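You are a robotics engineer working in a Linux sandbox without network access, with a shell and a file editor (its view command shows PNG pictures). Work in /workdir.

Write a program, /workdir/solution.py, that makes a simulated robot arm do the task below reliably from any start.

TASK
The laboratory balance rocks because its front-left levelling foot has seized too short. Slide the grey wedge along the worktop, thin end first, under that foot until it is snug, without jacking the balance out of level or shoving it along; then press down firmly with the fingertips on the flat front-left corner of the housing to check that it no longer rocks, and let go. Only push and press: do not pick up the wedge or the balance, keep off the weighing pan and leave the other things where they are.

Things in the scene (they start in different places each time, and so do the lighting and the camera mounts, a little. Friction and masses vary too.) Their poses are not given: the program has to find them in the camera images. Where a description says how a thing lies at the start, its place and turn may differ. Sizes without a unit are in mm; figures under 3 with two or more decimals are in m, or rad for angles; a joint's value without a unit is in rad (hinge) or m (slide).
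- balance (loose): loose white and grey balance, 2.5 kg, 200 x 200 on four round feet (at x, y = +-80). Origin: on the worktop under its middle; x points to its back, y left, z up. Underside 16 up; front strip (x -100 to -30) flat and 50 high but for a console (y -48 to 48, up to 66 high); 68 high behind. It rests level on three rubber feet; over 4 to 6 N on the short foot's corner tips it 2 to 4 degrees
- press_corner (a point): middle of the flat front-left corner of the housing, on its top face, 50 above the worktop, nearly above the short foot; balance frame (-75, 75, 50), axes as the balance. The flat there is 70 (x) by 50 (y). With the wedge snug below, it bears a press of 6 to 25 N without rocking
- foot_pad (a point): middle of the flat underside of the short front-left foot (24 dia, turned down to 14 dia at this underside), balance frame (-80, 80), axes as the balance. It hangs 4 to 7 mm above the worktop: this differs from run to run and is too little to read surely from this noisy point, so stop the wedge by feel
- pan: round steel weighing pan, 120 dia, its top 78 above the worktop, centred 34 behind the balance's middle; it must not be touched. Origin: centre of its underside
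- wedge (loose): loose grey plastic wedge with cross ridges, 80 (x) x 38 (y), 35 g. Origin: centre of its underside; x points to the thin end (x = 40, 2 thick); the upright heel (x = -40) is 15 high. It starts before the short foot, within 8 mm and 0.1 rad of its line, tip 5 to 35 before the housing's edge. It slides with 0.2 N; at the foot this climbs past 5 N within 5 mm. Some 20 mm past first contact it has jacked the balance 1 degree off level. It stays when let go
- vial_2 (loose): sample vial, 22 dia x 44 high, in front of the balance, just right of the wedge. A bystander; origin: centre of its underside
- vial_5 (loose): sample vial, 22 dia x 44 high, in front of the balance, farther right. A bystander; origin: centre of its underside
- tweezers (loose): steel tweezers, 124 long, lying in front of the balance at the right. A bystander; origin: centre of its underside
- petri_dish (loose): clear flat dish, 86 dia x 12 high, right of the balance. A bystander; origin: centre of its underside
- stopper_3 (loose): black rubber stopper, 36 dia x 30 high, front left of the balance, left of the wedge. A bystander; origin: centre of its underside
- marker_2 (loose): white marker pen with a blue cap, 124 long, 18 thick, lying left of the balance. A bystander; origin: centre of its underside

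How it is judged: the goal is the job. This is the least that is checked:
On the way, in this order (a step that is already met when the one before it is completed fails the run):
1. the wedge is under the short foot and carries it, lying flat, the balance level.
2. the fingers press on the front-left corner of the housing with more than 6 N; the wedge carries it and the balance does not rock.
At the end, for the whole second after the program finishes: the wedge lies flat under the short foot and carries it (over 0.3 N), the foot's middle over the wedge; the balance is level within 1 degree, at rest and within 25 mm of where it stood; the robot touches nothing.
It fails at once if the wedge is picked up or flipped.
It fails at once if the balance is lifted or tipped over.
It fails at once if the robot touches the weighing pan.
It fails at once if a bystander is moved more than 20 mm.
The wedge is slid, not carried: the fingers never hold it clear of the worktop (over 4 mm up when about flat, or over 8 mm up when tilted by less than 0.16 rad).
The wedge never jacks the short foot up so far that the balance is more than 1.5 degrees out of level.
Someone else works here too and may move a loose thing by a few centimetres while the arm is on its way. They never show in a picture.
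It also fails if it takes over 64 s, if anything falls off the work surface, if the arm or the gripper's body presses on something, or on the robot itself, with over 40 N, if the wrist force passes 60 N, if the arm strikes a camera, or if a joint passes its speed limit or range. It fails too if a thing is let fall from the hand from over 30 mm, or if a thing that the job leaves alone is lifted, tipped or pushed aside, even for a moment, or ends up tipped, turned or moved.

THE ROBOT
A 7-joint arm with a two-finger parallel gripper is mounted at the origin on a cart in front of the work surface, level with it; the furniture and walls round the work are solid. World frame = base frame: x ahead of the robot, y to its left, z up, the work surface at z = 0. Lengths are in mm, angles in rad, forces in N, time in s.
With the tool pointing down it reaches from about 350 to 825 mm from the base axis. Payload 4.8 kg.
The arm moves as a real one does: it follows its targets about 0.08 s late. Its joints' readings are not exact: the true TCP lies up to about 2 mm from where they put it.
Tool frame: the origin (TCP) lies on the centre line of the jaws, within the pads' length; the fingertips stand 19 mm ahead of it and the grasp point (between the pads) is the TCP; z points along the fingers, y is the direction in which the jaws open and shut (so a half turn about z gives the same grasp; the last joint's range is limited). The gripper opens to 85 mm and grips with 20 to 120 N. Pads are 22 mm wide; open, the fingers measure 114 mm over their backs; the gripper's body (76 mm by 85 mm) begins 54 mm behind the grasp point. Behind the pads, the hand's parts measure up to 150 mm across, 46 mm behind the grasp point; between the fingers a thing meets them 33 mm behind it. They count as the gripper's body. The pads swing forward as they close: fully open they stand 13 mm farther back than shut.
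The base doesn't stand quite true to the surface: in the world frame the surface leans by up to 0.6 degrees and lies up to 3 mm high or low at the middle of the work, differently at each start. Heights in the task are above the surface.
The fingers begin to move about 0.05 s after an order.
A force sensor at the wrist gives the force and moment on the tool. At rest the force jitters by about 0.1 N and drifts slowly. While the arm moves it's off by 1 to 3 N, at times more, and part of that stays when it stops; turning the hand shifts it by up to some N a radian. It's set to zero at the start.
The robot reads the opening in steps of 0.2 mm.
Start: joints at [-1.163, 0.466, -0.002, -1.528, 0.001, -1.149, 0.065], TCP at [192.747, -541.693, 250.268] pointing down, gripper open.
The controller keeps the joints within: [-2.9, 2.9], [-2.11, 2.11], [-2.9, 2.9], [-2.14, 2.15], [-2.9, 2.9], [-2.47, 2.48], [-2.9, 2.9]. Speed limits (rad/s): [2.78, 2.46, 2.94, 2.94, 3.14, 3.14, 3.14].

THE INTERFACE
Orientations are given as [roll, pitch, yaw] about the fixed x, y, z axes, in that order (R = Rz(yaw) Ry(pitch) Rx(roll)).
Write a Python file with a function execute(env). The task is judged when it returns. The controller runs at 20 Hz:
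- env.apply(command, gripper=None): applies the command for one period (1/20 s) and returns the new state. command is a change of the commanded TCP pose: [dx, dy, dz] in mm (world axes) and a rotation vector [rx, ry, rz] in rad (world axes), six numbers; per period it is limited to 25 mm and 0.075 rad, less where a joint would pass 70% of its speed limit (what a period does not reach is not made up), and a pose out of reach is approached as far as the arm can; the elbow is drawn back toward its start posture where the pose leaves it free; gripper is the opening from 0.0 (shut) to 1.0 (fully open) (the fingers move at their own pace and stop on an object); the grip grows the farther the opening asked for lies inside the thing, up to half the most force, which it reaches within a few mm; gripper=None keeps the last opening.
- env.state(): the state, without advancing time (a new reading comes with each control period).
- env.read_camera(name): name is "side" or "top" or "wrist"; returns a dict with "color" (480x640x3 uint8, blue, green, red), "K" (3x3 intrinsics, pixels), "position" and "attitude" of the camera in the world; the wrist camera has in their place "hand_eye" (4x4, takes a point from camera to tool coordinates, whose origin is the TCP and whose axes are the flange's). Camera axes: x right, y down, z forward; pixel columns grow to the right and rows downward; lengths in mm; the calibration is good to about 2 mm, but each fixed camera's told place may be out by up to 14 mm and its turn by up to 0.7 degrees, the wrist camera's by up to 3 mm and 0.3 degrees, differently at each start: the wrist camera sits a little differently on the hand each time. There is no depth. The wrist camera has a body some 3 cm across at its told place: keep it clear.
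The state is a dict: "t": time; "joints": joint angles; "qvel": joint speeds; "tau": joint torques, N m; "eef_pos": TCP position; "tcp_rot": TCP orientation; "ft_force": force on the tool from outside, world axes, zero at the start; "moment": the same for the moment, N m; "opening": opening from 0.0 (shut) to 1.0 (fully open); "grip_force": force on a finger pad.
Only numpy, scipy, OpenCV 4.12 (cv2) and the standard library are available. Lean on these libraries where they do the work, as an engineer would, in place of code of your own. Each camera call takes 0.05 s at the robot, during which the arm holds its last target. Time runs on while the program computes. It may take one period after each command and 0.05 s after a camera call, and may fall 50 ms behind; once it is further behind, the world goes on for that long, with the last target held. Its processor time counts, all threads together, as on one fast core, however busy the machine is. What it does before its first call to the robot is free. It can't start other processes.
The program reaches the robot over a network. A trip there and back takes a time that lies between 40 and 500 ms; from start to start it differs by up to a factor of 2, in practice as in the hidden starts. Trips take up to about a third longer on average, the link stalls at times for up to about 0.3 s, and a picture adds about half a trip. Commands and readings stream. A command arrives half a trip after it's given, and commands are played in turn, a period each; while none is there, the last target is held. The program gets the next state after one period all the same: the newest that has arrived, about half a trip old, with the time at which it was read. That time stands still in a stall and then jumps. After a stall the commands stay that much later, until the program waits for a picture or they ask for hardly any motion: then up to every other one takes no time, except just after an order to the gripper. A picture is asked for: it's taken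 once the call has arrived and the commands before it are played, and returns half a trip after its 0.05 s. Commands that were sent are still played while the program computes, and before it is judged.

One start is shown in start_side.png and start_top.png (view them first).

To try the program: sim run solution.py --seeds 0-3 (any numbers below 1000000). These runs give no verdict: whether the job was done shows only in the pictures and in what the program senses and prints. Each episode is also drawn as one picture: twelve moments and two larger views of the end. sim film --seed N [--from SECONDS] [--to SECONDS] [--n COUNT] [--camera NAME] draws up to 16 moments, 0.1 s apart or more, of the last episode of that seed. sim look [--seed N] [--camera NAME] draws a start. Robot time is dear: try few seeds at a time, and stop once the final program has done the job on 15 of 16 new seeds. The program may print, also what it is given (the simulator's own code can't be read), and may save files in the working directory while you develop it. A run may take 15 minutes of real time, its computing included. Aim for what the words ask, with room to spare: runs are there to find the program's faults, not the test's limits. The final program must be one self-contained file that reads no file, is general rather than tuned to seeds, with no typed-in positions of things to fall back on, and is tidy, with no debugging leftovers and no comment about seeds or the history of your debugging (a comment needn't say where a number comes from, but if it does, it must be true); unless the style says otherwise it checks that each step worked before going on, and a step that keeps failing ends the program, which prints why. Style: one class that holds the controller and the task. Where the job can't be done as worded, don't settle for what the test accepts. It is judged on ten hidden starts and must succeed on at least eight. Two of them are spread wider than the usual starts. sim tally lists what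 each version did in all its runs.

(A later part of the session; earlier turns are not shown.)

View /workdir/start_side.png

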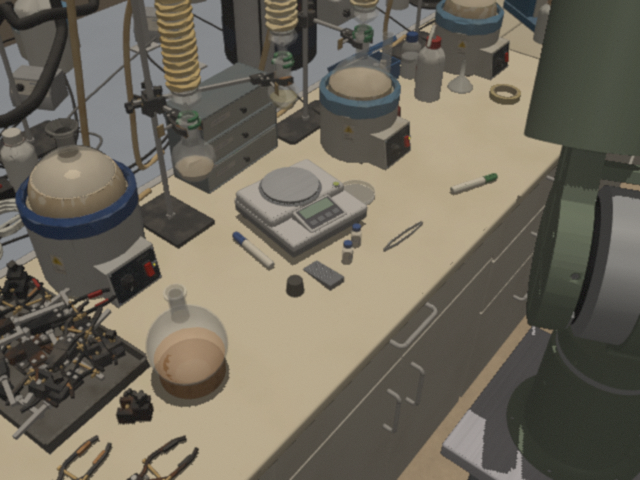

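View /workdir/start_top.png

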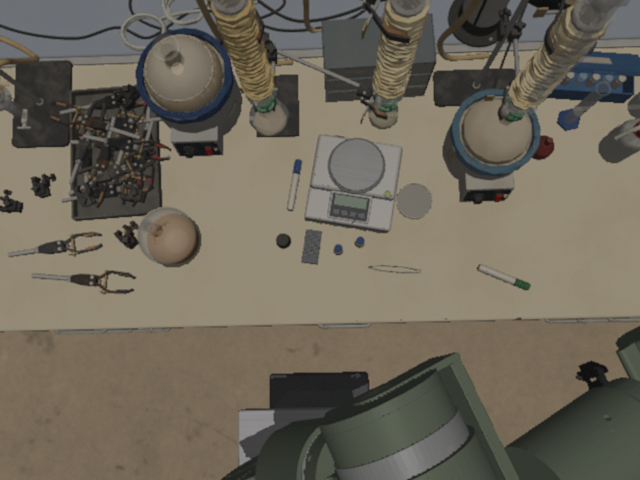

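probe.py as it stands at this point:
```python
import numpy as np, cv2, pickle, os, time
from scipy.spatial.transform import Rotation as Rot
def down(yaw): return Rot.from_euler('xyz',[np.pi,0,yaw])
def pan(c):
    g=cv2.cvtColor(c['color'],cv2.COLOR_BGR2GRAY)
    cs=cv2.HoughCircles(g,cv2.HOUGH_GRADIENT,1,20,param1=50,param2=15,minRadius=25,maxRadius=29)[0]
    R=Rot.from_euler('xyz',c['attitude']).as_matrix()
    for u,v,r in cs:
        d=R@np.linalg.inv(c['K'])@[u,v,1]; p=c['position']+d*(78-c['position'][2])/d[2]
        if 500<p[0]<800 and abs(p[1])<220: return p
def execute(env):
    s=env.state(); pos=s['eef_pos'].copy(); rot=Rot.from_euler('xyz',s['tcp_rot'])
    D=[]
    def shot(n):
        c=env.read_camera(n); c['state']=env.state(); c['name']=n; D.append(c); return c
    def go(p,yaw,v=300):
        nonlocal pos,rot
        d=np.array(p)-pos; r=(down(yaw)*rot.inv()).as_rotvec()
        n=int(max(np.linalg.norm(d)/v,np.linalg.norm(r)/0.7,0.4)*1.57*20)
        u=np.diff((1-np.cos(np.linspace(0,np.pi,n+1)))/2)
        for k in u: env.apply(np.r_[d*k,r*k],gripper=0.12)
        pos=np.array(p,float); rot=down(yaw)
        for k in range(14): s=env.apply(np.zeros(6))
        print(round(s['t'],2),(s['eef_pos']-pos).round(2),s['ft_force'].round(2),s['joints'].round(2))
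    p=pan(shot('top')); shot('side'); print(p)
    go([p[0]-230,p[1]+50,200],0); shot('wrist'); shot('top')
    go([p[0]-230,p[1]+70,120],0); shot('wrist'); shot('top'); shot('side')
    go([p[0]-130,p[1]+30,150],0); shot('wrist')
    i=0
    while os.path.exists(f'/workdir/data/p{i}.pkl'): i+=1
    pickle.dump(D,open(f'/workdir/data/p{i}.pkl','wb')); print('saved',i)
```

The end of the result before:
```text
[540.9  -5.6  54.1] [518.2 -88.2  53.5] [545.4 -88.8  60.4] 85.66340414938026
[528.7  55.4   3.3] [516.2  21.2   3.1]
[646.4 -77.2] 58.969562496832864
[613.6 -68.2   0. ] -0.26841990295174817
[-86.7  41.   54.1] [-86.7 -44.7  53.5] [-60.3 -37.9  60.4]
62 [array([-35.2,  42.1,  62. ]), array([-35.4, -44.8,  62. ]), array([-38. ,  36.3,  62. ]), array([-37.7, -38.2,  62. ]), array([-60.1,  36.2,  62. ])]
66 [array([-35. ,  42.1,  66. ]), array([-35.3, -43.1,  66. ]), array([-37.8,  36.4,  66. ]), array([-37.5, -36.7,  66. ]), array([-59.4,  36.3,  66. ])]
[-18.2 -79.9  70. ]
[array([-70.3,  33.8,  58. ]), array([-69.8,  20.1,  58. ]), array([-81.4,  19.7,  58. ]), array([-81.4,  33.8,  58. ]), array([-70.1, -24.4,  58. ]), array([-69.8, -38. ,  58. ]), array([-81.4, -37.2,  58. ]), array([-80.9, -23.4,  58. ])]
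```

```bash
cd /workdir; cat > vis.py <<'E'
import pickle,cv2,numpy as np
from scipy.spatial.transform import Rotation as Rot
from scipy.optimize import least_squares
from scipy.ndimage import map_coordinates
np.set_printoptions(precision=2,suppress=True,linewidth=160)
def cam(c):
    if 'hand_eye' not in c: return Rot.from_euler('xyz',c['attitude']).as_matrix(),c['position']
    s=c['state'];R=Rot.from_euler('xyz',s['tcp_rot']).as_matrix()
    return R@c['hand_eye'][:3,:3], s['eef_pos']+R@c['hand_eye'][:3,3]
def proj(c,P,dR=None,dp=None):
    R,p=cam(c)
    if dR is not None: p=p+R@dp; R=R@Rot.from_rotvec(dR).as_matrix()
    q=(P-p)@R@c['K'].T; return q[:,:2]/q[:,2:]
def place(pose,P):
    c,s=np.cos(pose[3]),np.sin(pose[3]); return P@np.array([[c,s,0],[-s,c,0],[0,0,1]])+pose[:3]
def poly(C,n):
    C=np.array(C,float);P=[];T=[]
    for a,b,k in zip(C,np.roll(C,-1,0),n):
        u=np.linspace(.1,.9,k)[:,None];P.append(a+u*(b-a));T.append(np.tile((b-a)/np.linalg.norm(b-a),(k,1)))
    return np.vstack(P),np.vstack(T)
def model(m):
    x0,x1,w,z0,z1,dx0,dx1,dw,dz0,dz1,r,rz,bx,by,bz,br=m
    A=poly([(x0,-w,z0),(x1,-w,z1),(x1,w,z1),(x0,w,z0)],[10,16,10,16])
    B=poly([(dx0,dw,dz0),(dx1,dw,dz1),(dx1,-dw,dz1),(dx0,-dw,dz0)],[6,14,6,14])
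    a=np.linspace(0,2*np.pi,48,endpoint=False)
    C=np.c_[34+r*np.cos(a),r*np.sin(a),0*a+rz],np.c_[-np.sin(a),np.cos(a),0*a]
    return [np.vstack(k) for k in zip(A,B,C)]
def edges(c,uv,uv2,reach):
    g=cv2.GaussianBlur(np.log(c['color'].astype(np.float32).mean(2)+8),(0,0),.7)
    t=uv2-uv;t/=np.linalg.norm(t,axis=1)[:,None];n=np.c_[-t[:,1],t[:,0]]
    s=np.arange(-reach,reach+.01,.25);q=uv[:,None]+s[:,None]*n[:,None]
    g=np.exp(g)
    f=lambda q:map_coordinates(g,[q[...,1],q[...,0]],order=1,mode='nearest')
    a,b=f(q+n[:,None]*.7),f(q-n[:,None]*.7)
    d=(a-b);k=d.argmax(1);i=np.arange(len(k))
    ok=((d/(a+b))[i,k]>.05)&(uv[:,0]>5)&(uv[:,0]<635)&(uv[:,1]>5)&(uv[:,1]<275)
    return q[i,k],n,ok
if __name__=='__main__':
    m=np.array([-86.7,-35,43,54,65,-60,-37.7,37,60,65,63,69,0,0,0,0])
    Ds=[[c for c in pickle.load(open(f'data/p{i}.pkl','rb')) if c['name']=='wrist'] for i in range(4)]
    poses=[]
    for D,p0 in zip(Ds,[(648.5,-25.8),(649.6,-90),(664.3,-16),(658.8,-72.9)]):
        best=(0,);P,T=model(m);c=D[2]
        g=cv2.GaussianBlur(np.log(c['color'].astype(np.float32).mean(2)+8),(0,0),2);gx,gy=cv2.Sobel(g,-1,1,0),cv2.Sobel(g,-1,0,1)
        for yaw in np.arange(-.35,.36,.04):
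          for dx in range(-20,21,3):
            for dy in range(-20,21,3):
                ps=np.array([p0[0]+dx-34*np.cos(yaw),p0[1]+dy-34*np.sin(yaw),0,yaw]);uv=proj(c,place(ps,P));t=proj(c,place(ps,P+T))-uv;t/=np.linalg.norm(t,axis=1)[:,None]
                u=np.clip(uv,0,[639,479]).astype(int);sc=np.clip(-t[:,1]*gx[u[:,1],u[:,0]]+t[:,0]*gy[u[:,1],u[:,0]],-.4,.4).sum()
                if sc>best[0]:best=(sc,ps)
        print(best);poses.append(best[1])
    x=np.r_[m[:12],np.ravel(poses),np.zeros(12*6)]
    for reach in (6,4,3,2,2):
        obs=[];P,T=model(np.r_[x[:12],0,0,0,0])
        for i,D in enumerate(Ds):
            ps=x[12+4*i:16+4*i]
            for j,c in enumerate(D):
                e=x[28+6*(3*i+j):][:6]
                obs.append((i,j,c,*edges(c,proj(c,place(ps,P),e[:3]/1000,e[3:]),proj(c,place(ps,P+T),e[:3]/1000,e[3:]),reach)))
        def res(x):
            P,T=model(np.r_[x[:12],0,0,0,0]);r=[]
            for i,j,c,q,n,ok in obs:
                e=x[28+6*(3*i+j):][:6]
                r.append(((proj(c,place(x[12+4*i:16+4*i],P),e[:3]/1000,e[3:])-q)*n).sum(1)[ok])
            E=x[28:].reshape(4,3,6);M=E.mean(1,keepdims=True)
            return np.r_[np.concatenate(r),(E-M).ravel()*.7,M.ravel()*.15,x[14:28:4]*.15]
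        o=least_squares(res,x,loss='soft_l1',f_scale=.4);x=o.x;print(x[:12],np.median(abs(o.fun)))
    print(x[12:28].reshape(4,4));print(x[28:].reshape(12,6))
    rows=[]
    H=poly([(-100,-100,46),(-30,-100,46),(-30,100,46),(-100,100,46)],[10,0,10,30])[0];a=np.linspace(0,6.28,60);C=np.c_[34+60*np.cos(a),60*np.sin(a),0*a+78]
    for i,j,c,q,n,ok in obs:
        e=x[28+6*(3*i+j):][:6];im=cv2.resize(c['color'][:300],None,fx=1.5,fy=1.5)
        for Q,col in((P,(0,0,255)),(np.r_[H,C],(255,0,0))):
            for u in proj(c,place(x[12+4*i:16+4*i],Q),e[:3]/1000,e[3:]): cv2.circle(im,tuple(np.round((u+.5)*1.5-.5).astype(int)),1,col,-1)
        if j!=1: rows.append(im)
    cv2.imwrite('pics/m.png',np.vstack([np.hstack(rows[2*i:2*i+2]) for i in range(4)]))
E
python3 vis.py
```

View /workdir/pics/m.png

```text
(np.float64(39.22308652435893), array([612.54, -17.5 ,   0.  ,   0.05]))
(np.float64(35.12663732340722), array([606.22, -78.63,   0.  ,  -0.31]))
(np.float64(36.42708405071006), array([641.36, -41.41,   0.  ,   0.25]))
(np.float64(38.85951502326969), array([612.42, -70.53,   0.  ,  -0.31]))
[-88.62 -35.35  43.19  53.63  64.19 -61.44 -38.46  36.78  60.39  64.48  65.56  66.52] 0.11578668778226653
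[-89.18 -35.92  43.16  53.62  64.2  -62.03 -39.04  36.76  60.42  64.61  66.12  66.03] 0.11928399028762673
[-89.14 -35.91  43.15  53.57  64.17 -62.   -39.01  36.76  60.35  64.56  66.09  65.99] 0.042335368047932684
[-89.15 -35.91  43.15  53.59  64.19 -62.01 -39.01  36.76  60.39  64.57  66.1   66.07] 0.03341568297135292
[-89.17 -35.93  43.15  53.53  64.07 -62.03 -39.04  36.77  60.3   64.49  66.11  65.96] 0.03903030360414024
[[613.15 -19.74  -0.96   0.03]
 [607.27 -82.41   1.56  -0.3 ]
 [642.81 -41.1    0.08   0.25]
 [614.76 -70.63  -0.53  -0.27]]
[[-7.52  3.99 -0.95 -0.08  0.73 -1.08]
 [-7.34  3.95 -0.96 -0.96 -0.14 -2.24]
 [-7.61  4.1  -0.98  0.98  0.43  0.5 ]
 [-0.97  9.38 -0.7  -0.11  0.19  1.91]
 [-0.73  9.5  -1.   -0.71 -0.87  0.11]
 [-0.95  9.58 -0.66  0.71 -0.15  2.38]
 [ 3.64  4.97 -0.33 -0.2   0.03  0.16]
 [ 3.68  4.94 -0.38 -0.25 -0.19  0.11]
 [ 3.72  5.1  -0.26  0.46  0.13 -0.02]
 [-1.75  1.93 -0.78 -0.23  0.15 -0.48]
 [-1.79  1.89 -0.7  -0.8   0.55 -0.75]
 [-1.86  1.95 -0.58  1.   -0.11 -0.09]]
```

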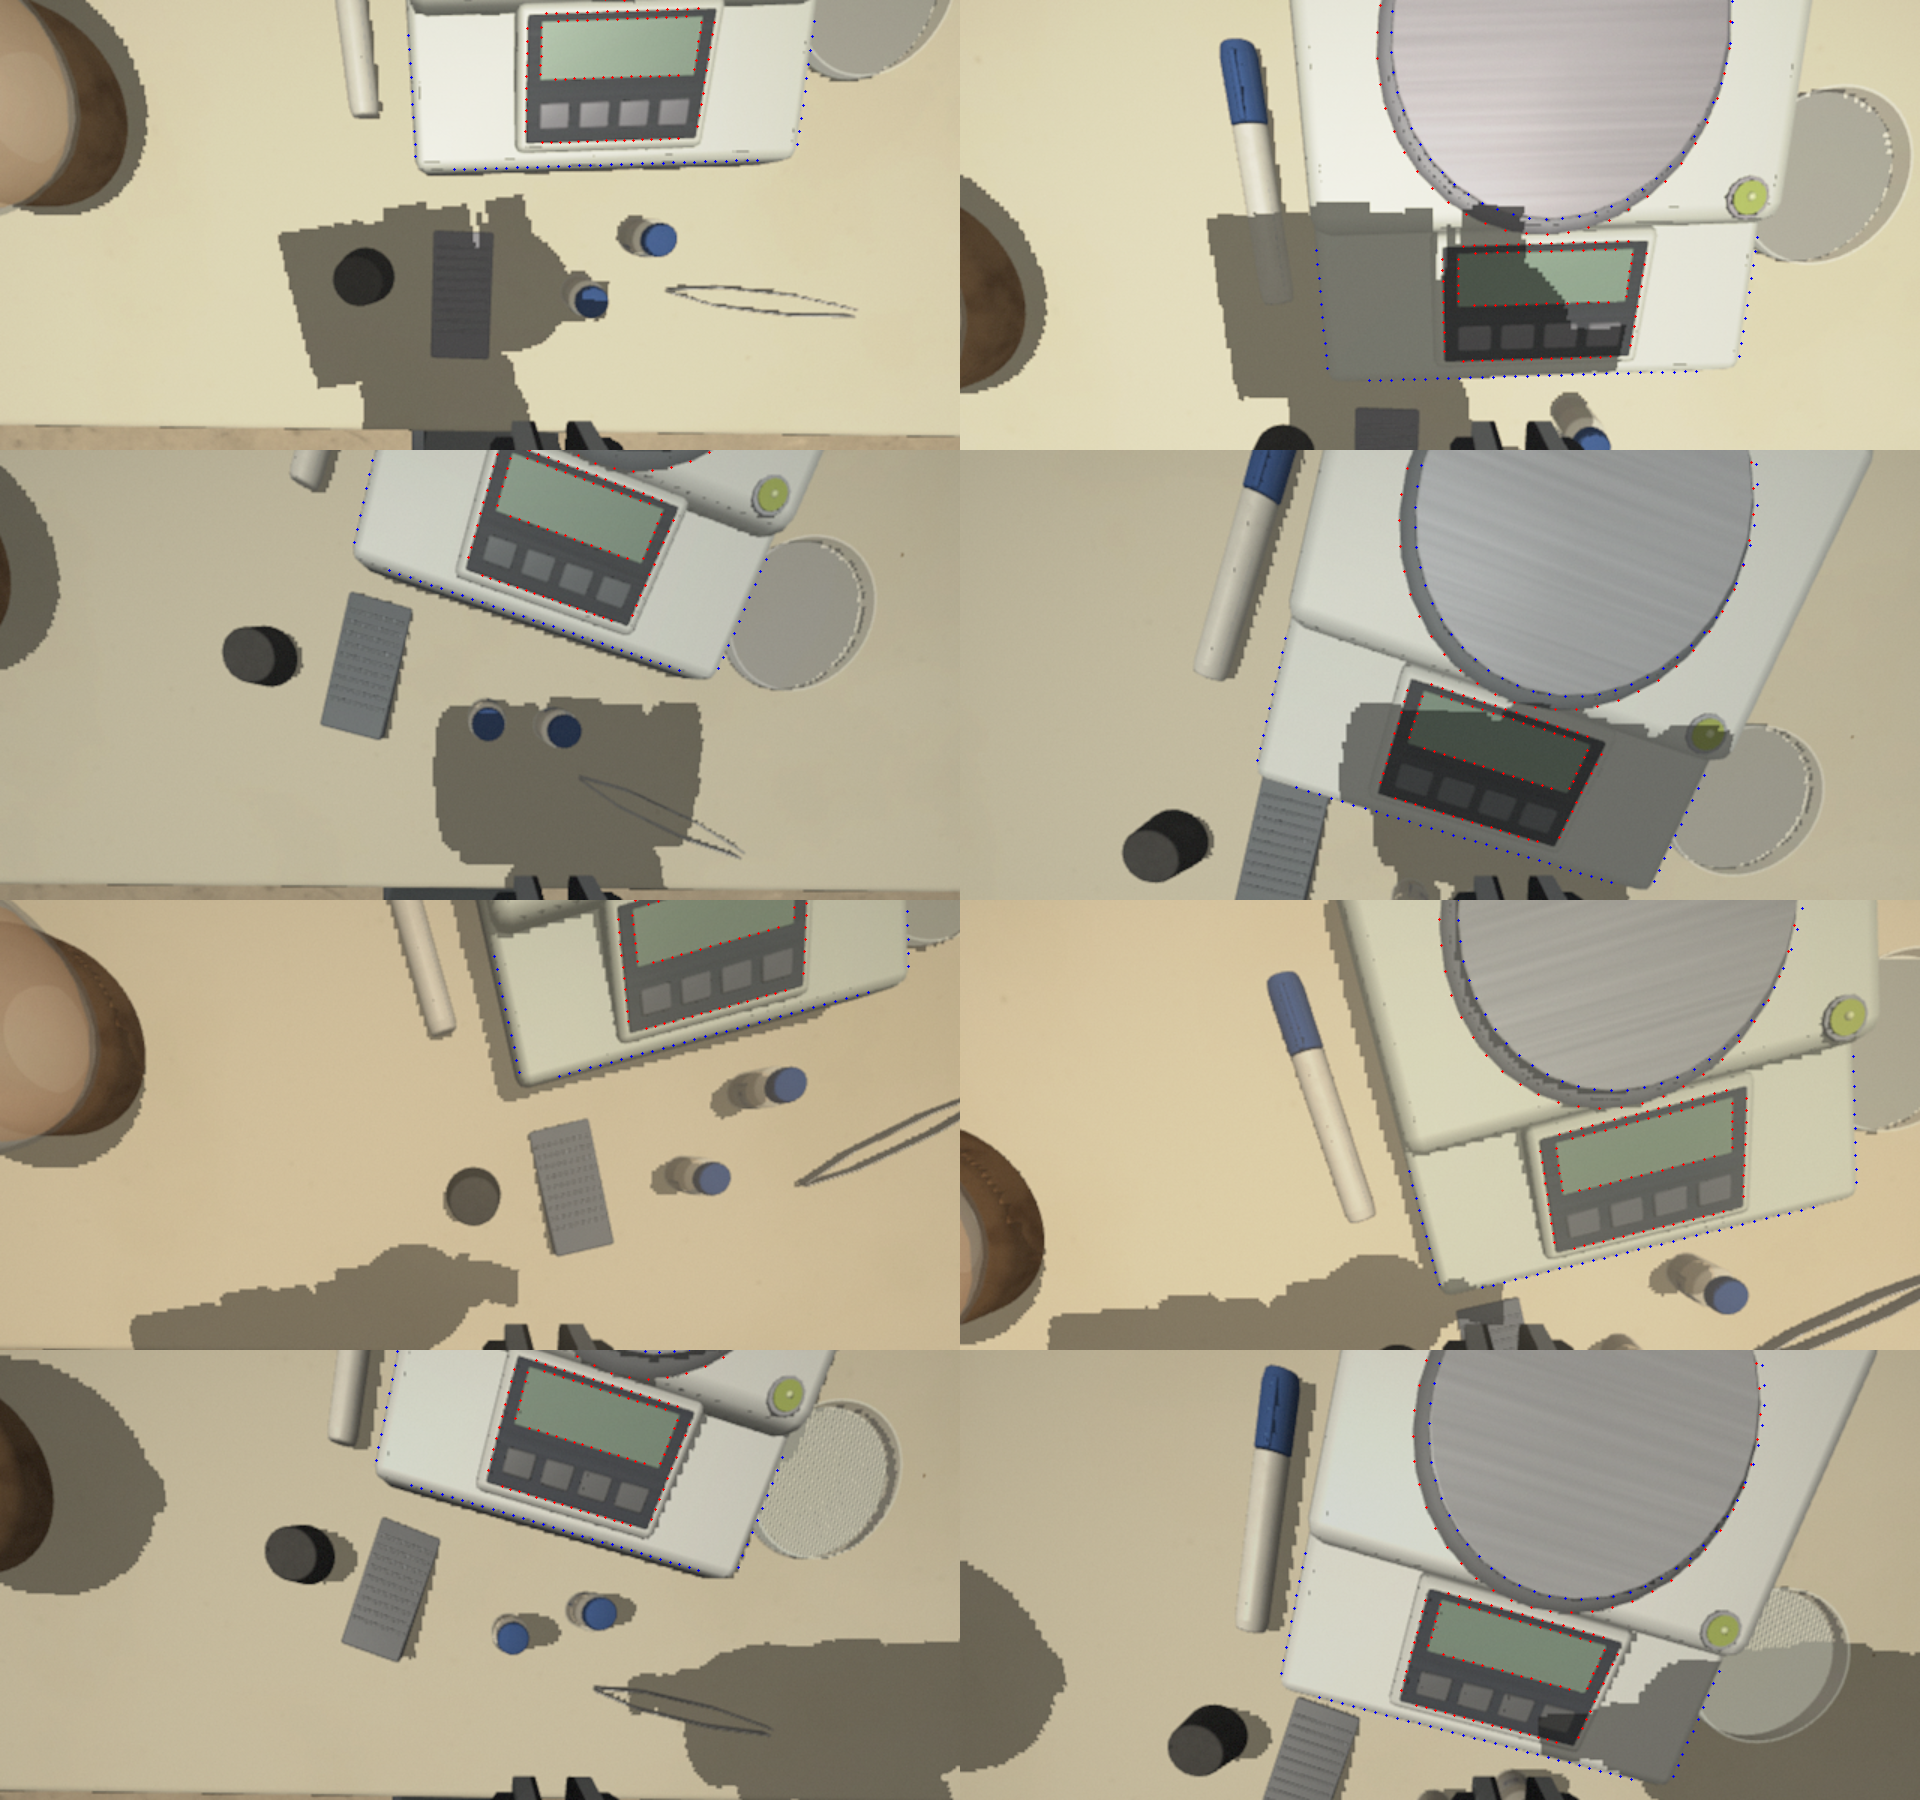

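```bash
cd /workdir; python3 -c "
import pickle,cv2,numpy as np
def ch(im):
    f=np.log(cv2.GaussianBlur(im.astype(np.float32),(0,0),.8)+8)
    c=f[...,2]-f[...,0]; c2=(f[...,2]+f[...,1])/2-f[...,0]
    g=lambda c:cv2.cvtColor(np.clip(128+(c-np.median(c))*400,0,255).astype(np.uint8),cv2.COLOR_GRAY2BGR)
    return np.vstack([im,g(c2)])
a=np.hstack([ch([c['color'] for c in pickle.load(open(f'data/p{i}.pkl','rb')) if c['name']=='wrist'][1][60:300,100:580]) for i in range(4)])
b=np.hstack([ch(cv2.resize(cv2.imread(f'pics/look_{i}.png')[200:320,200:360],None,fx=2,fy=2)) for i in (1,4,5,6,7,8)])
cv2.imwrite('pics/m.png',np.vstack([a,b]))
"
```

View /workdir/pics/m.png

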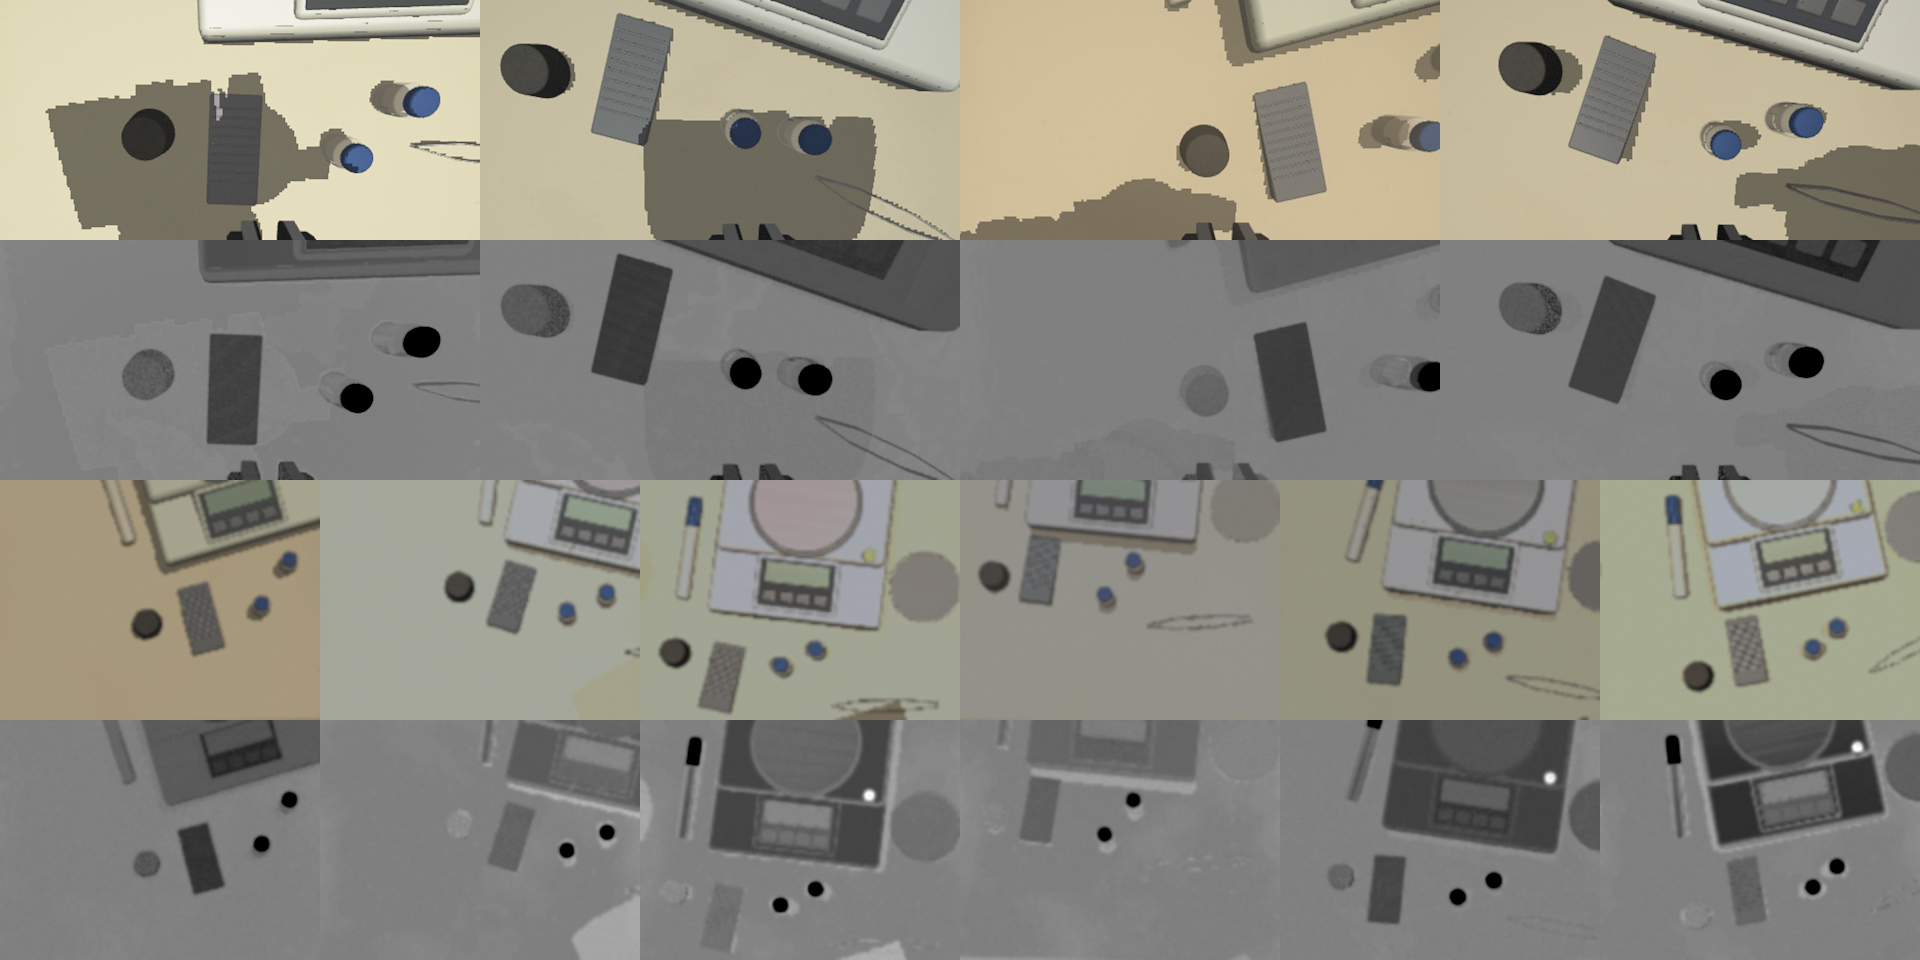

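```bash
cd /workdir; cat > solution.py <<'E'
"""Slide a wedge under the short foot of a balance, then press the corner to test it.

Lengths are in mm, angles in rad, forces in N. The pose of a thing on the worktop
is the array (x, y, z, yaw) of its origin.
"""
from collections import namedtuple

import cv2
import numpy as np
from scipy.ndimage import map_coordinates
from scipy.optimize import least_squares
from scipy.spatial.transform import Rotation

PERIOD = 0.05
UP = np.array([0.0, 0.0, 1.0])

# Hand.
FINGERTIP = np.array([0.0, 0.0, 19.0])  # in the tool frame
PAD_HALF_WIDTH = 11.0
OPENING = 0.15           # fingers a little apart, to bear on the heel at two points
NEAREST_UPRIGHT = 410.0  # nearer to the base the hand leans, to spare the elbow's range
WRIST_LENGTH = 300.0

# Balance, in its own frame.
FOOT = np.array([-80.0, 80.0, 0.0])
PRESS_POINT = np.array([-76.0, 77.0, 50.0])
HOUSING_FRONT = -100.0
SURVEY_POINT = np.array([-175.0, 60.0, 210.0])

# Wedge, in its own frame.
WEDGE_HALF_LENGTH, WEDGE_HALF_WIDTH = 40.0, 19.0
HEEL_HEIGHT, TIP_HEIGHT = 15.0, 2.0
PIVOT = 12.0             # the point on its axis that does not move sideways in a turn
TURN_RADIUS = 70.0

# Depth is how far the wedge's tip is past the middle of the foot. The slope meets
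# the foot at a depth between 5 and 24.
FREE_DEPTH, MAX_DEPTH = -4.0, 32.0
MAX_MISS = 9.0           # of the wedge's axis from the middle of the foot

STANDOFF = 10.0          # between fingers and heel on the way down
HOVER_HEIGHT, PUSH_HEIGHT, TRAVEL_HEIGHT = 55.0, 4.0, 90.0
TOUCH_FORCE, SNUG_FORCE, PRESS_FORCE, BUMP_FORCE = 3.0, 5.0, 13.0, 12.0
MAX_SINK = 2.0           # of the pressed corner; a rocking one gives 4 or more

View = namedtuple("View", "color K rot origin rows")


class StepFailed(Exception):
    pass


def turn(yaw):
    return Rotation.from_euler("z", yaw).as_matrix()


def to_world(pose, points):
    return np.asarray(points, float) @ turn(pose[3]).T + pose[:3]


def to_local(pose, points):
    return (np.asarray(points, float) - pose[:3]) @ turn(pose[3])


def project(view, points):
    pixels = (points - view.origin) @ view.rot @ view.K.T
    return pixels[..., :2] / pixels[..., 2:]


def outline(sides, spacing):
    """Points and unit tangents along line segments. The dark side is to their left."""
    edges = []
    for a, b in np.asarray(sides, float):
        length = np.linalg.norm(b - a)
        for s in np.linspace(2.5, length - 2.5, int(length / spacing)):
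            edges.append([a + (b - a) * s / length, (b - a) / length])
    return np.array(edges)


def balance_edges():
    """The console's dark panel, its display and the grey ring under the pan."""
    panel = [(-89.2, -43.1, 55.5), (-35.9, -43.1, 66), (-35.9, 43.1, 66), (-89.2, 43.1, 55.5)]
    display = [(-62, 36.8, 62.2), (-39, 36.8, 66.4), (-39, -36.8, 66.4), (-62, -36.8, 62.2)]
    sides = [(quad[i - 1], quad[i]) for quad in (panel, display) for i in range(4)]
    ring = [[(34 + 66 * np.cos(a), 66 * np.sin(a), 68), (-np.sin(a), np.cos(a), 0)]
            for a in np.linspace(0, 2 * np.pi, 60, endpoint=False)]
    return np.concatenate([outline(sides, 5.0), ring])


def wedge_edges(wedge, balance, eye):
    """The part of the wedge's silhouette that the housing does not hide from the eye."""
    x, y = WEDGE_HALF_LENGTH, WEDGE_HALF_WIDTH
    top = np.array([(-x, -y, HEEL_HEIGHT), (x, -y, TIP_HEIGHT),
                    (x, y, TIP_HEIGHT), (-x, y, HEEL_HEIGHT)])
    sides = []
    for a, b in zip(top, np.roll(top, -1, axis=0)):
        faces_eye = np.cross(b - a, UP) @ (to_local(wedge, eye) - a) > 0
        sides.append(np.array([a, b]) * (1, 1, not faces_eye))
    edges = outline(sides, 2.5)
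    points, eye = to_local(balance, to_world(wedge, edges[:, 0])), to_local(balance, eye)
    rise = (PRESS_POINT[2] - points[:, 2]) / (eye[2] - points[:, 2])
    ray_x = points[:, 0] + rise * (eye[0] - points[:, 0])
    return edges[np.maximum(ray_x, points[:, 0]) < HOUSING_FRONT - 2]


def brightness(color):
    return np.log(cv2.GaussianBlur(color.mean(axis=2, dtype=np.float32), (0, 0), 0.7) + 8)


def warmth(color):
    """High on the beige worktop, low on the grey wedge, and little changed by shadows."""
    blue, green, red = cv2.split(np.log(cv2.GaussianBlur(color.astype(np.float32), (0, 0), 0.8) + 8))
    return 3 * ((red + green) / 2 - blue + 0.12 * green)


def search(view, image, edges, guess, span, yaw_span, cell):
    """Best match of the edges near a guess, in a picture rectified to their mean height."""
    height = guess[2] + edges[:, 0, 2].mean()
    half = int(np.abs(edges[:, 0, :2]).max() * 1.3 / cell) + 8
    shift = int(span / cell)
    axis = np.arange(-half - shift, half + shift + 1) * cell
    grid = np.stack(np.broadcast_arrays(guess[0] + axis, guess[1] + axis[:, None], height), -1)
    pixels = project(view, grid).astype(np.float32)
    flat = cv2.remap(image[:view.rows], pixels, None, cv2.INTER_LINEAR,
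                     borderMode=cv2.BORDER_CONSTANT, borderValue=np.nan)
    slope = np.nan_to_num(np.dstack(np.gradient(cv2.GaussianBlur(flat, (0, 0), 1.0))[::-1]))
    slope /= np.linalg.norm(slope, axis=2, keepdims=True) + 0.03

    best_score, best = -np.inf, None
    for yaw in guess[3] + np.arange(-yaw_span, yaw_span + 0.01, 0.05):
        rays = to_world(np.r_[guess[:3], yaw], edges[:, 0]) - view.origin
        spots = view.origin + rays * (height - view.origin[2]) / rays[:, 2:]
        cols, rows = np.clip(np.rint((spots - guess[:3])[:, :2] / cell).astype(int) + half, 0, 2 * half).T
        template = np.zeros((2 * half + 1, 2 * half + 1, 2), np.float32)
        template[rows, cols] = np.cross(edges[:, 1] @ turn(yaw).T, UP)[:, :2]
        _, score, _, (col, row) = cv2.minMaxLoc(cv2.matchTemplate(slope, template, cv2.TM_CCORR))
        if score > best_score:
            best_score = score
            best = np.array([guess[0] + (col - shift) * cell, guess[1] + (row - shift) * cell, guess[2], yaw])
    return best


def refine(view, image, edges_at, guess, z_sigma, reaches=(5, 3, 2)):
    """Fit a pose to the picture's edges. Returns it and the share of the edges in view it explains."""
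    pose = guess
    sigma = np.array([5.0, 5.0, z_sigma, 0.2])
    for reach in reaches:
        edges = edges_at(pose)
        pixels = project(view, to_world(pose, edges[:, 0]))
        inside = np.all((pixels > 4) & (pixels < (image.shape[1] - 4, view.rows - 4)), axis=1)
        if inside.sum() < 15:
            return guess, 0.0
        edges, pixels = edges[inside], pixels[inside]
        tangents = project(view, to_world(pose, edges[:, 0] + edges[:, 1])) - pixels
        normals = tangents[:, ::-1] * (-1, 1) / np.linalg.norm(tangents, axis=1, keepdims=True)
        lines = pixels[:, None] + np.arange(-reach - 0.75, reach + 0.8, 0.25)[:, None] * normals[:, None]
        profile = map_coordinates(image, [lines[..., 1], lines[..., 0]], order=1, mode="nearest")
        steps = profile[:, 6:] - profile[:, :-6]
        found = lines[np.arange(len(lines)), steps.argmax(axis=1) + 3]
        strong = steps.max(axis=1) > 0.06

        def errors(p):
            return np.sum((project(view, to_world(p, edges[:, 0])) - found) * normals, axis=1)[strong]

        pose = least_squares(lambda p: np.r_[errors(p), (p - guess) / sigma], pose,
                             loss="soft_l1", f_scale=0.5, x_scale=sigma, xtol=1e-5, ftol=1e-4).x
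    return pose, np.sum(np.abs(errors(pose)) < 1.2) / len(edges)


class WedgeTask:
    def __init__(self, env):
        self.env = env
        self.balance_edges = balance_edges()
        self.state = env.state()
        self.fresh = True
        self.rot, self.pos = self.tcp()  # the pose that has been commanded
        self.balance = self.wedge = None

    # ---- Motion

    def tcp(self):
        return Rotation.from_euler("xyz", self.state["tcp_rot"]), np.array(self.state["eef_pos"])

    def fingertips(self):
        rot, pos = self.tcp()
        return pos + rot.apply(FINGERTIP)

    def report(self, text):
        print(f"{self.state['t']:5.1f} s  {text}")

    def command(self, rot, pos):
        before = self.state["t"]
        self.state = self.env.apply(np.r_[pos - self.pos, (rot * self.rot.inv()).as_rotvec()], OPENING)
        self.rot, self.pos = rot, pos
        self.fresh = self.state["t"] > before

    def hold(self, readings):
        """Keep still for that many new readings; returns their mean force."""
        forces = []
        while len(forces) < readings:
            self.command(self.rot, self.pos)
            if self.fresh:
                forces.append(self.state["ft_force"])
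        return np.mean(forces, axis=0)

    def settle(self):
        """Wait for the arm to stop, and count later commands from where it stands."""
        self.hold(4)
        for _ in range(12):
            before = self.fingertips()
            self.hold(2)
            if np.linalg.norm(self.fingertips() - before) < 0.15:
                break
        self.rot, self.pos = self.tcp()

    @staticmethod
    def hand(tips, yaw):
        """TCP pose with the fingertips at a point and the camera towards yaw."""
        lean = np.clip((NEAREST_UPRIGHT - np.hypot(*tips[:2])) / WRIST_LENGTH, 0, 0.25)
        rot = Rotation.from_euler("xyz", [np.pi, lean, yaw])
        return rot, tips - rot.apply(FINGERTIP)

    def move(self, tips, yaw, speed=250.0, settle=True):
        """Smooth straight move through free space."""
        rot, pos = self.hand(tips, yaw)
        rot0, pos0 = self.rot, self.pos
        spin = (rot * rot0.inv()).as_rotvec()
        duration = 1.6 * max(np.linalg.norm(pos - pos0) / speed, np.linalg.norm(spin) / 0.9, 0.25)
        force = self.state["ft_force"]
        for phase in np.linspace(0, np.pi, int(duration / PERIOD) + 1)[1:]:
            share = (1 - np.cos(phase)) / 2
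            self.command(Rotation.from_rotvec(spin * share) * rot0, pos0 + (pos - pos0) * share)
            if np.linalg.norm(self.state["ft_force"]) > np.linalg.norm(force) + BUMP_FORCE:
                raise StepFailed("the hand bumped into something")
        if settle:
            self.settle()

    def feel(self, path, direction, limit):
        """Follow TCP poses, one a period, until the force against direction has grown by limit.

        No motion is ordered while readings fail to arrive. Returns whether the limit was met.
        """
        zero = self.hold(4)
        loads = [0.0]
        for rot, pos in path:
            self.command(rot, pos)
            if not self.fresh:
                self.hold(1)
            loads.append((zero - self.state["ft_force"]) @ direction)
            if min(loads[-2:]) > limit or loads[-1] > 1.5 * limit:
                return True
        return (zero - self.hold(6)) @ direction > limit

    def line(self, direction, distance, speed):
        steps = np.linspace(0, distance, int(distance / (speed * PERIOD)) + 2)[1:]
        return [(self.rot, self.pos + direction * step) for step in steps]

    # ---- Sight

    def view(self, name):
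        shot = self.env.read_camera(name)
        self.state = self.env.state()
        color, K = shot["color"], np.array(shot["K"])
        if name != "wrist":
            rot = Rotation.from_euler("xyz", shot["attitude"]).as_matrix()
            return View(color, K, rot, np.array(shot["position"]), len(color))
        rot, pos = self.tcp()
        mount = np.array(shot["hand_eye"])
        view = View(color, K, rot.as_matrix() @ mount[:3, :3], pos + rot.apply(mount[:3, 3]), None)
        finger_row = project(view, pos + rot.apply(FINGERTIP + (PAD_HALF_WIDTH, 0, 0)))[1]
        return view._replace(rows=int(finger_row) - 4)

    def find_balance(self, view, guess, span, yaw_span, cell, z_sigma):
        image = brightness(view.color)
        pose = search(view, image, self.balance_edges, guess, span, yaw_span, cell)
        pose, share = refine(view, image, lambda _: self.balance_edges, pose, z_sigma)
        self.report(f"balance {pose.round(2)} {share:.2f}")
        if share < 0.5:
            raise StepFailed("the balance was not recognised")
        return pose

    def find_wedge(self, view, guess, span=0.0, yaw_span=0.0):
        def edges_at(pose):
            return wedge_edges(pose, self.balance, view.origin)

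        image = warmth(view.color)
        if span:
            guess = search(view, image, edges_at(guess), guess, span, yaw_span, 1.5)
        pose, share = refine(view, image, edges_at, guess, 1.5, (8, 4, 2))
        self.report(f"wedge {pose.round(2)} {share:.2f} aim {np.round(self.aim(pose), 1)} yaw {pose[3]-self.balance[3]:.2f}")
        if share < 0.6:
            raise StepFailed("the wedge was not recognised")
        return pose

    def aim(self, wedge):
        """The wedge's depth under the foot, and how far the foot is left of its axis."""
        ahead, left, _ = to_local(wedge, to_world(self.balance, FOOT))
        return WEDGE_HALF_LENGTH - ahead, left

    # ---- Steps

    def spot_balance(self):
        view = self.view("top")
        sight = view.rot[:, 2]
        middle = view.origin - sight * view.origin[2] / sight[2]
        self.balance = self.find_balance(view, np.r_[middle, 0.0], 300, 0.7, 2.5, 0.05)

    def survey(self):
        self.move(to_world(self.balance, SURVEY_POINT), self.balance[3], 400)
        view = self.view("wrist")
        self.balance = self.find_balance(view, self.balance, 70, 0.3, 1.5, 3.0)
        if self.wedge is None:
            self.wedge = np.r_[to_world(self.balance, FOOT - (80, 0, 0)), self.balance[3]]
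        self.wedge = self.find_wedge(view, self.wedge, 70, 0.6)

    def behind(self, wedge, gap, height):
        return to_world(wedge, (-WEDGE_HALF_LENGTH - PAD_HALF_WIDTH - gap, 0, height))

    def approach(self):
        self.move(self.behind(self.wedge, STANDOFF, HOVER_HEIGHT), self.wedge[3])
        self.view("side")
        self.wedge = self.find_wedge(self.view("wrist"), self.wedge, 50, 0.5)
        self.move(self.behind(self.wedge, STANDOFF, 9), self.wedge[3], 80)
        if not self.feel(self.line(-UP, 16, 5), -UP, TOUCH_FORCE):
            raise StepFailed("the worktop was not felt")
        floor = self.fingertips()[2]
        self.report(f"floor {floor:.2f}")
        self.hold(10)
        self.move(self.behind(np.r_[self.wedge[:2], floor, self.wedge[3]], STANDOFF, PUSH_HEIGHT), self.wedge[3])
        self.view("side")
        self.wedge = self.find_wedge(self.view("wrist"), self.wedge)
        self.wedge[2] = floor

    def slide(self):
        step = 15 * PERIOD
        wedge = self.wedge.copy()
        path = [self.hand(self.behind(wedge, gap, PUSH_HEIGHT), wedge[3]) for gap in np.arange(STANDOFF, 0, -step)]
        while self.aim(wedge)[0] < FREE_DEPTH:
            depth, miss = self.aim(wedge)
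            bearing = np.arctan2(miss, WEDGE_HALF_LENGTH - PIVOT - depth)
            pivot = to_world(wedge, (PIVOT + step, 0, 0))
            wedge[3] += step * np.clip(bearing / 8, -1 / TURN_RADIUS, 1 / TURN_RADIUS)
            wedge[:3] = pivot - turn(wedge[3])[:, 0] * PIVOT
            path.append(self.hand(self.behind(wedge, 0, PUSH_HEIGHT), wedge[3]))
        if self.feel(path, turn(wedge[3])[:, 0], SNUG_FORCE):
            raise StepFailed("the wedge stuck before it reached the foot")
        self.settle()
        self.report(f"planned {wedge.round(2)}")
        self.wedge = self.find_wedge(self.view("wrist"), wedge)

    def snug(self):
        forward = turn(self.wedge[3])[:, 0]
        start = self.fingertips()
        if not self.feel(self.line(forward, MAX_DEPTH - FREE_DEPTH, 5), forward, SNUG_FORCE):
            raise StepFailed("the wedge met no foot")
        self.hold(10)
        self.wedge[:3] += forward * ((self.fingertips() - start) @ forward)
        self.report(f"snug {self.aim(self.wedge)}")
        self.view("side")
        self.move(self.behind(self.wedge, STANDOFF, PUSH_HEIGHT), self.wedge[3], 40, settle=False)
        self.move(self.behind(self.wedge, STANDOFF + 15, TRAVEL_HEIGHT), self.wedge[3], 150)
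        self.wedge = self.find_wedge(self.view("wrist"), self.wedge)

    def press(self):
        corner = to_world(self.balance, PRESS_POINT)
        self.move(corner + UP * (TRAVEL_HEIGHT - PRESS_POINT[2]), self.balance[3], settle=False)
        self.move(corner + UP * 8, self.balance[3], 100)
        self.feel(self.line(-UP, 16, 4), -UP, 8)
        self.hold(20)
        self.view("side")
        self.move(corner + UP * 50, self.balance[3], 100, settle=False)

    def run(self):
        try:
            self.spot_balance()
            self.survey()
            self.view("side")
            self.approach()
            self.slide()
            self.snug()
            self.press()
            self.survey()
        except StepFailed as reason:
            self.report(f"stopped: {reason}")


def execute(env):
    WedgeTask(env).run()
E
cat > wrap.py <<'E'

_execute=execute
def execute(env):
    import pickle,os,time
    L=dict(steps=[],shots=[])
    class P:
        def state(s): return env.state()
        def apply(s,c,g=None):
            st=env.apply(c,g); L['steps'].append((np.array(c),st)); return st
        def read_camera(s,n):
            c=env.read_camera(n); d=dict(c); d['name']=n; d['state']=env.state(); L['shots'].append(d); return c
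    try: _execute(P())
    finally:
        tag='%06d'%(int(abs(L['shots'][0]['position'][0]*1000))%1000000)
        pickle.dump(L,open(f'/workdir/data/r{tag}.pkl','wb')); print('log',tag)
E
cat > offline.py <<'E'
import pickle,time,numpy as np,solution as S
np.set_printoptions(suppress=True)
class E:
    def state(s): return s.c['state']
    def read_camera(s,n): return s.c
for i in range(4):
    D=pickle.load(open(f'data/p{i}.pkl','rb'));e=E();e.c=D[0];T=S.WedgeTask(e)
    t=time.process_time();T.spot_balance();print(time.process_time()-t)
    for c in D:
      e.c=c
      try:
        t=time.process_time()
        if c['name']=='wrist':
            v=T.view('wrist');T.balance=T.find_balance(v,T.balance,70,.3,1.5,3)
            w=np.r_[S.to_world(T.balance,S.FOOT-(80,0,0)),T.balance[3]]
            T.find_wedge(v,w,70,.6);print(v.rows,time.process_time()-t)
        if c['name']=='side':
            print('side');T.find_balance(T.view('side'),T.balance,70,.3,2,.05)
      except S.StepFailed as x: print(x)
E
python3 offline.py
```

```text
  0.1 s  balance [616.37 -27.93  -0.     0.05] 0.98
1.5705304190000002
side
  0.2 s  balance [623.2  -26.11   0.     0.03] 0.83
  4.2 s  balance [615.67 -19.39  -4.74   0.03] 1.00
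  4.2 s  wedge [440.23  55.49  -5.01  -0.03] 1.00 aim [-53.1   6.1] yaw -0.06
271 0.9247682680000002
  5.8 s  balance [546.16 -14.99  -8.34   0.03] 0.26
the balance was not recognised
side
  6.1 s  balance [626.65 -30.24  -4.74   0.03] 0.78
  7.6 s  balance [615.21 -18.09  -3.21   0.03] 0.98
  7.6 s  wedge [522.03 123.37  -3.21   0.08] 0.00 aim [ 34.  -64.4] yaw 0.05
the wedge was not recognised
  0.1 s  balance [617.87 -79.6   -0.    -0.3 ] 1.00
0.6679048310000004
side
  0.4 s  balance [593.19 -57.64  -0.    -0.3 ] 0.79
  4.1 s  balance [608.27 -80.86  -0.15  -0.31] 0.96
  4.1 s  wedge [490.09  49.2    0.34  -0.26] 1.00 aim [-31.7 -11.4] yaw 0.05
271 0.5810607369999996
  5.8 s  balance [541.31 -57.52  -6.98  -0.31] 0.20
the balance was not recognised
side
  6.1 s  balance [593.19 -57.84  -0.16  -0.29] 0.77
  7.6 s  balance [607.73 -79.87   0.8   -0.31] 1.00
  7.6 s  wedge [488.15  50.22   1.22  -0.26] 1.00 aim [-32.9 -11.5] yaw 0.05
271 0.44241628700000035
  0.1 s  balance [633.14 -23.63  -0.     0.27] 0.99
0.6052421700000004
side
  0.3 s  balance [636.43 -43.12  -0.     0.25] 0.89
  4.5 s  balance [642.09 -40.89  -3.76   0.25] 1.00
  4.5 s  wedge [460.08  -5.37  -3.44   0.24] 1.00 aim [-47.5   1.8] yaw -0.01
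271 0.3638312190000015
  6.2 s  balance [569.75 -22.46  10.48   0.25] 0.19
the balance was not recognised
side
  6.6 s  balance [639.09 -46.56  -3.76   0.25] 0.85
  8.1 s  balance [641.88 -39.9   -3.14   0.25] 0.98
  8.1 s  wedge [535.97  21.59  -3.14   0.25] 0.00 aim [32.8 -6. ] yaw 0.00
the wedge was not recognised
  0.1 s  balance [630.36 -64.46  -0.    -0.25] 0.98
0.6814832749999997
side
  0.3 s  balance [630.03 -49.08  -0.    -0.26] 0.89
  4.2 s  balance [615.4  -70.78  -4.15  -0.27] 0.97
  4.2 s  wedge [484.98  52.52  -3.99  -0.35] 1.00 aim [-38.4   2.3] yaw -0.09
271 0.4615758990000014
  5.9 s  balance [550.7  -55.3  -20.28  -0.26] 0.34
the balance was not recognised
side
  6.3 s  balance [632.83 -52.54  -4.15  -0.26] 0.85
  7.8 s  balance [614.9  -69.34  -3.04  -0.27] 0.98
  7.8 s  wedge [484.04  53.83  -2.64  -0.35] 1.00 aim [-38.8   2.5] yaw -0.09
271 0.4618519380000006
```

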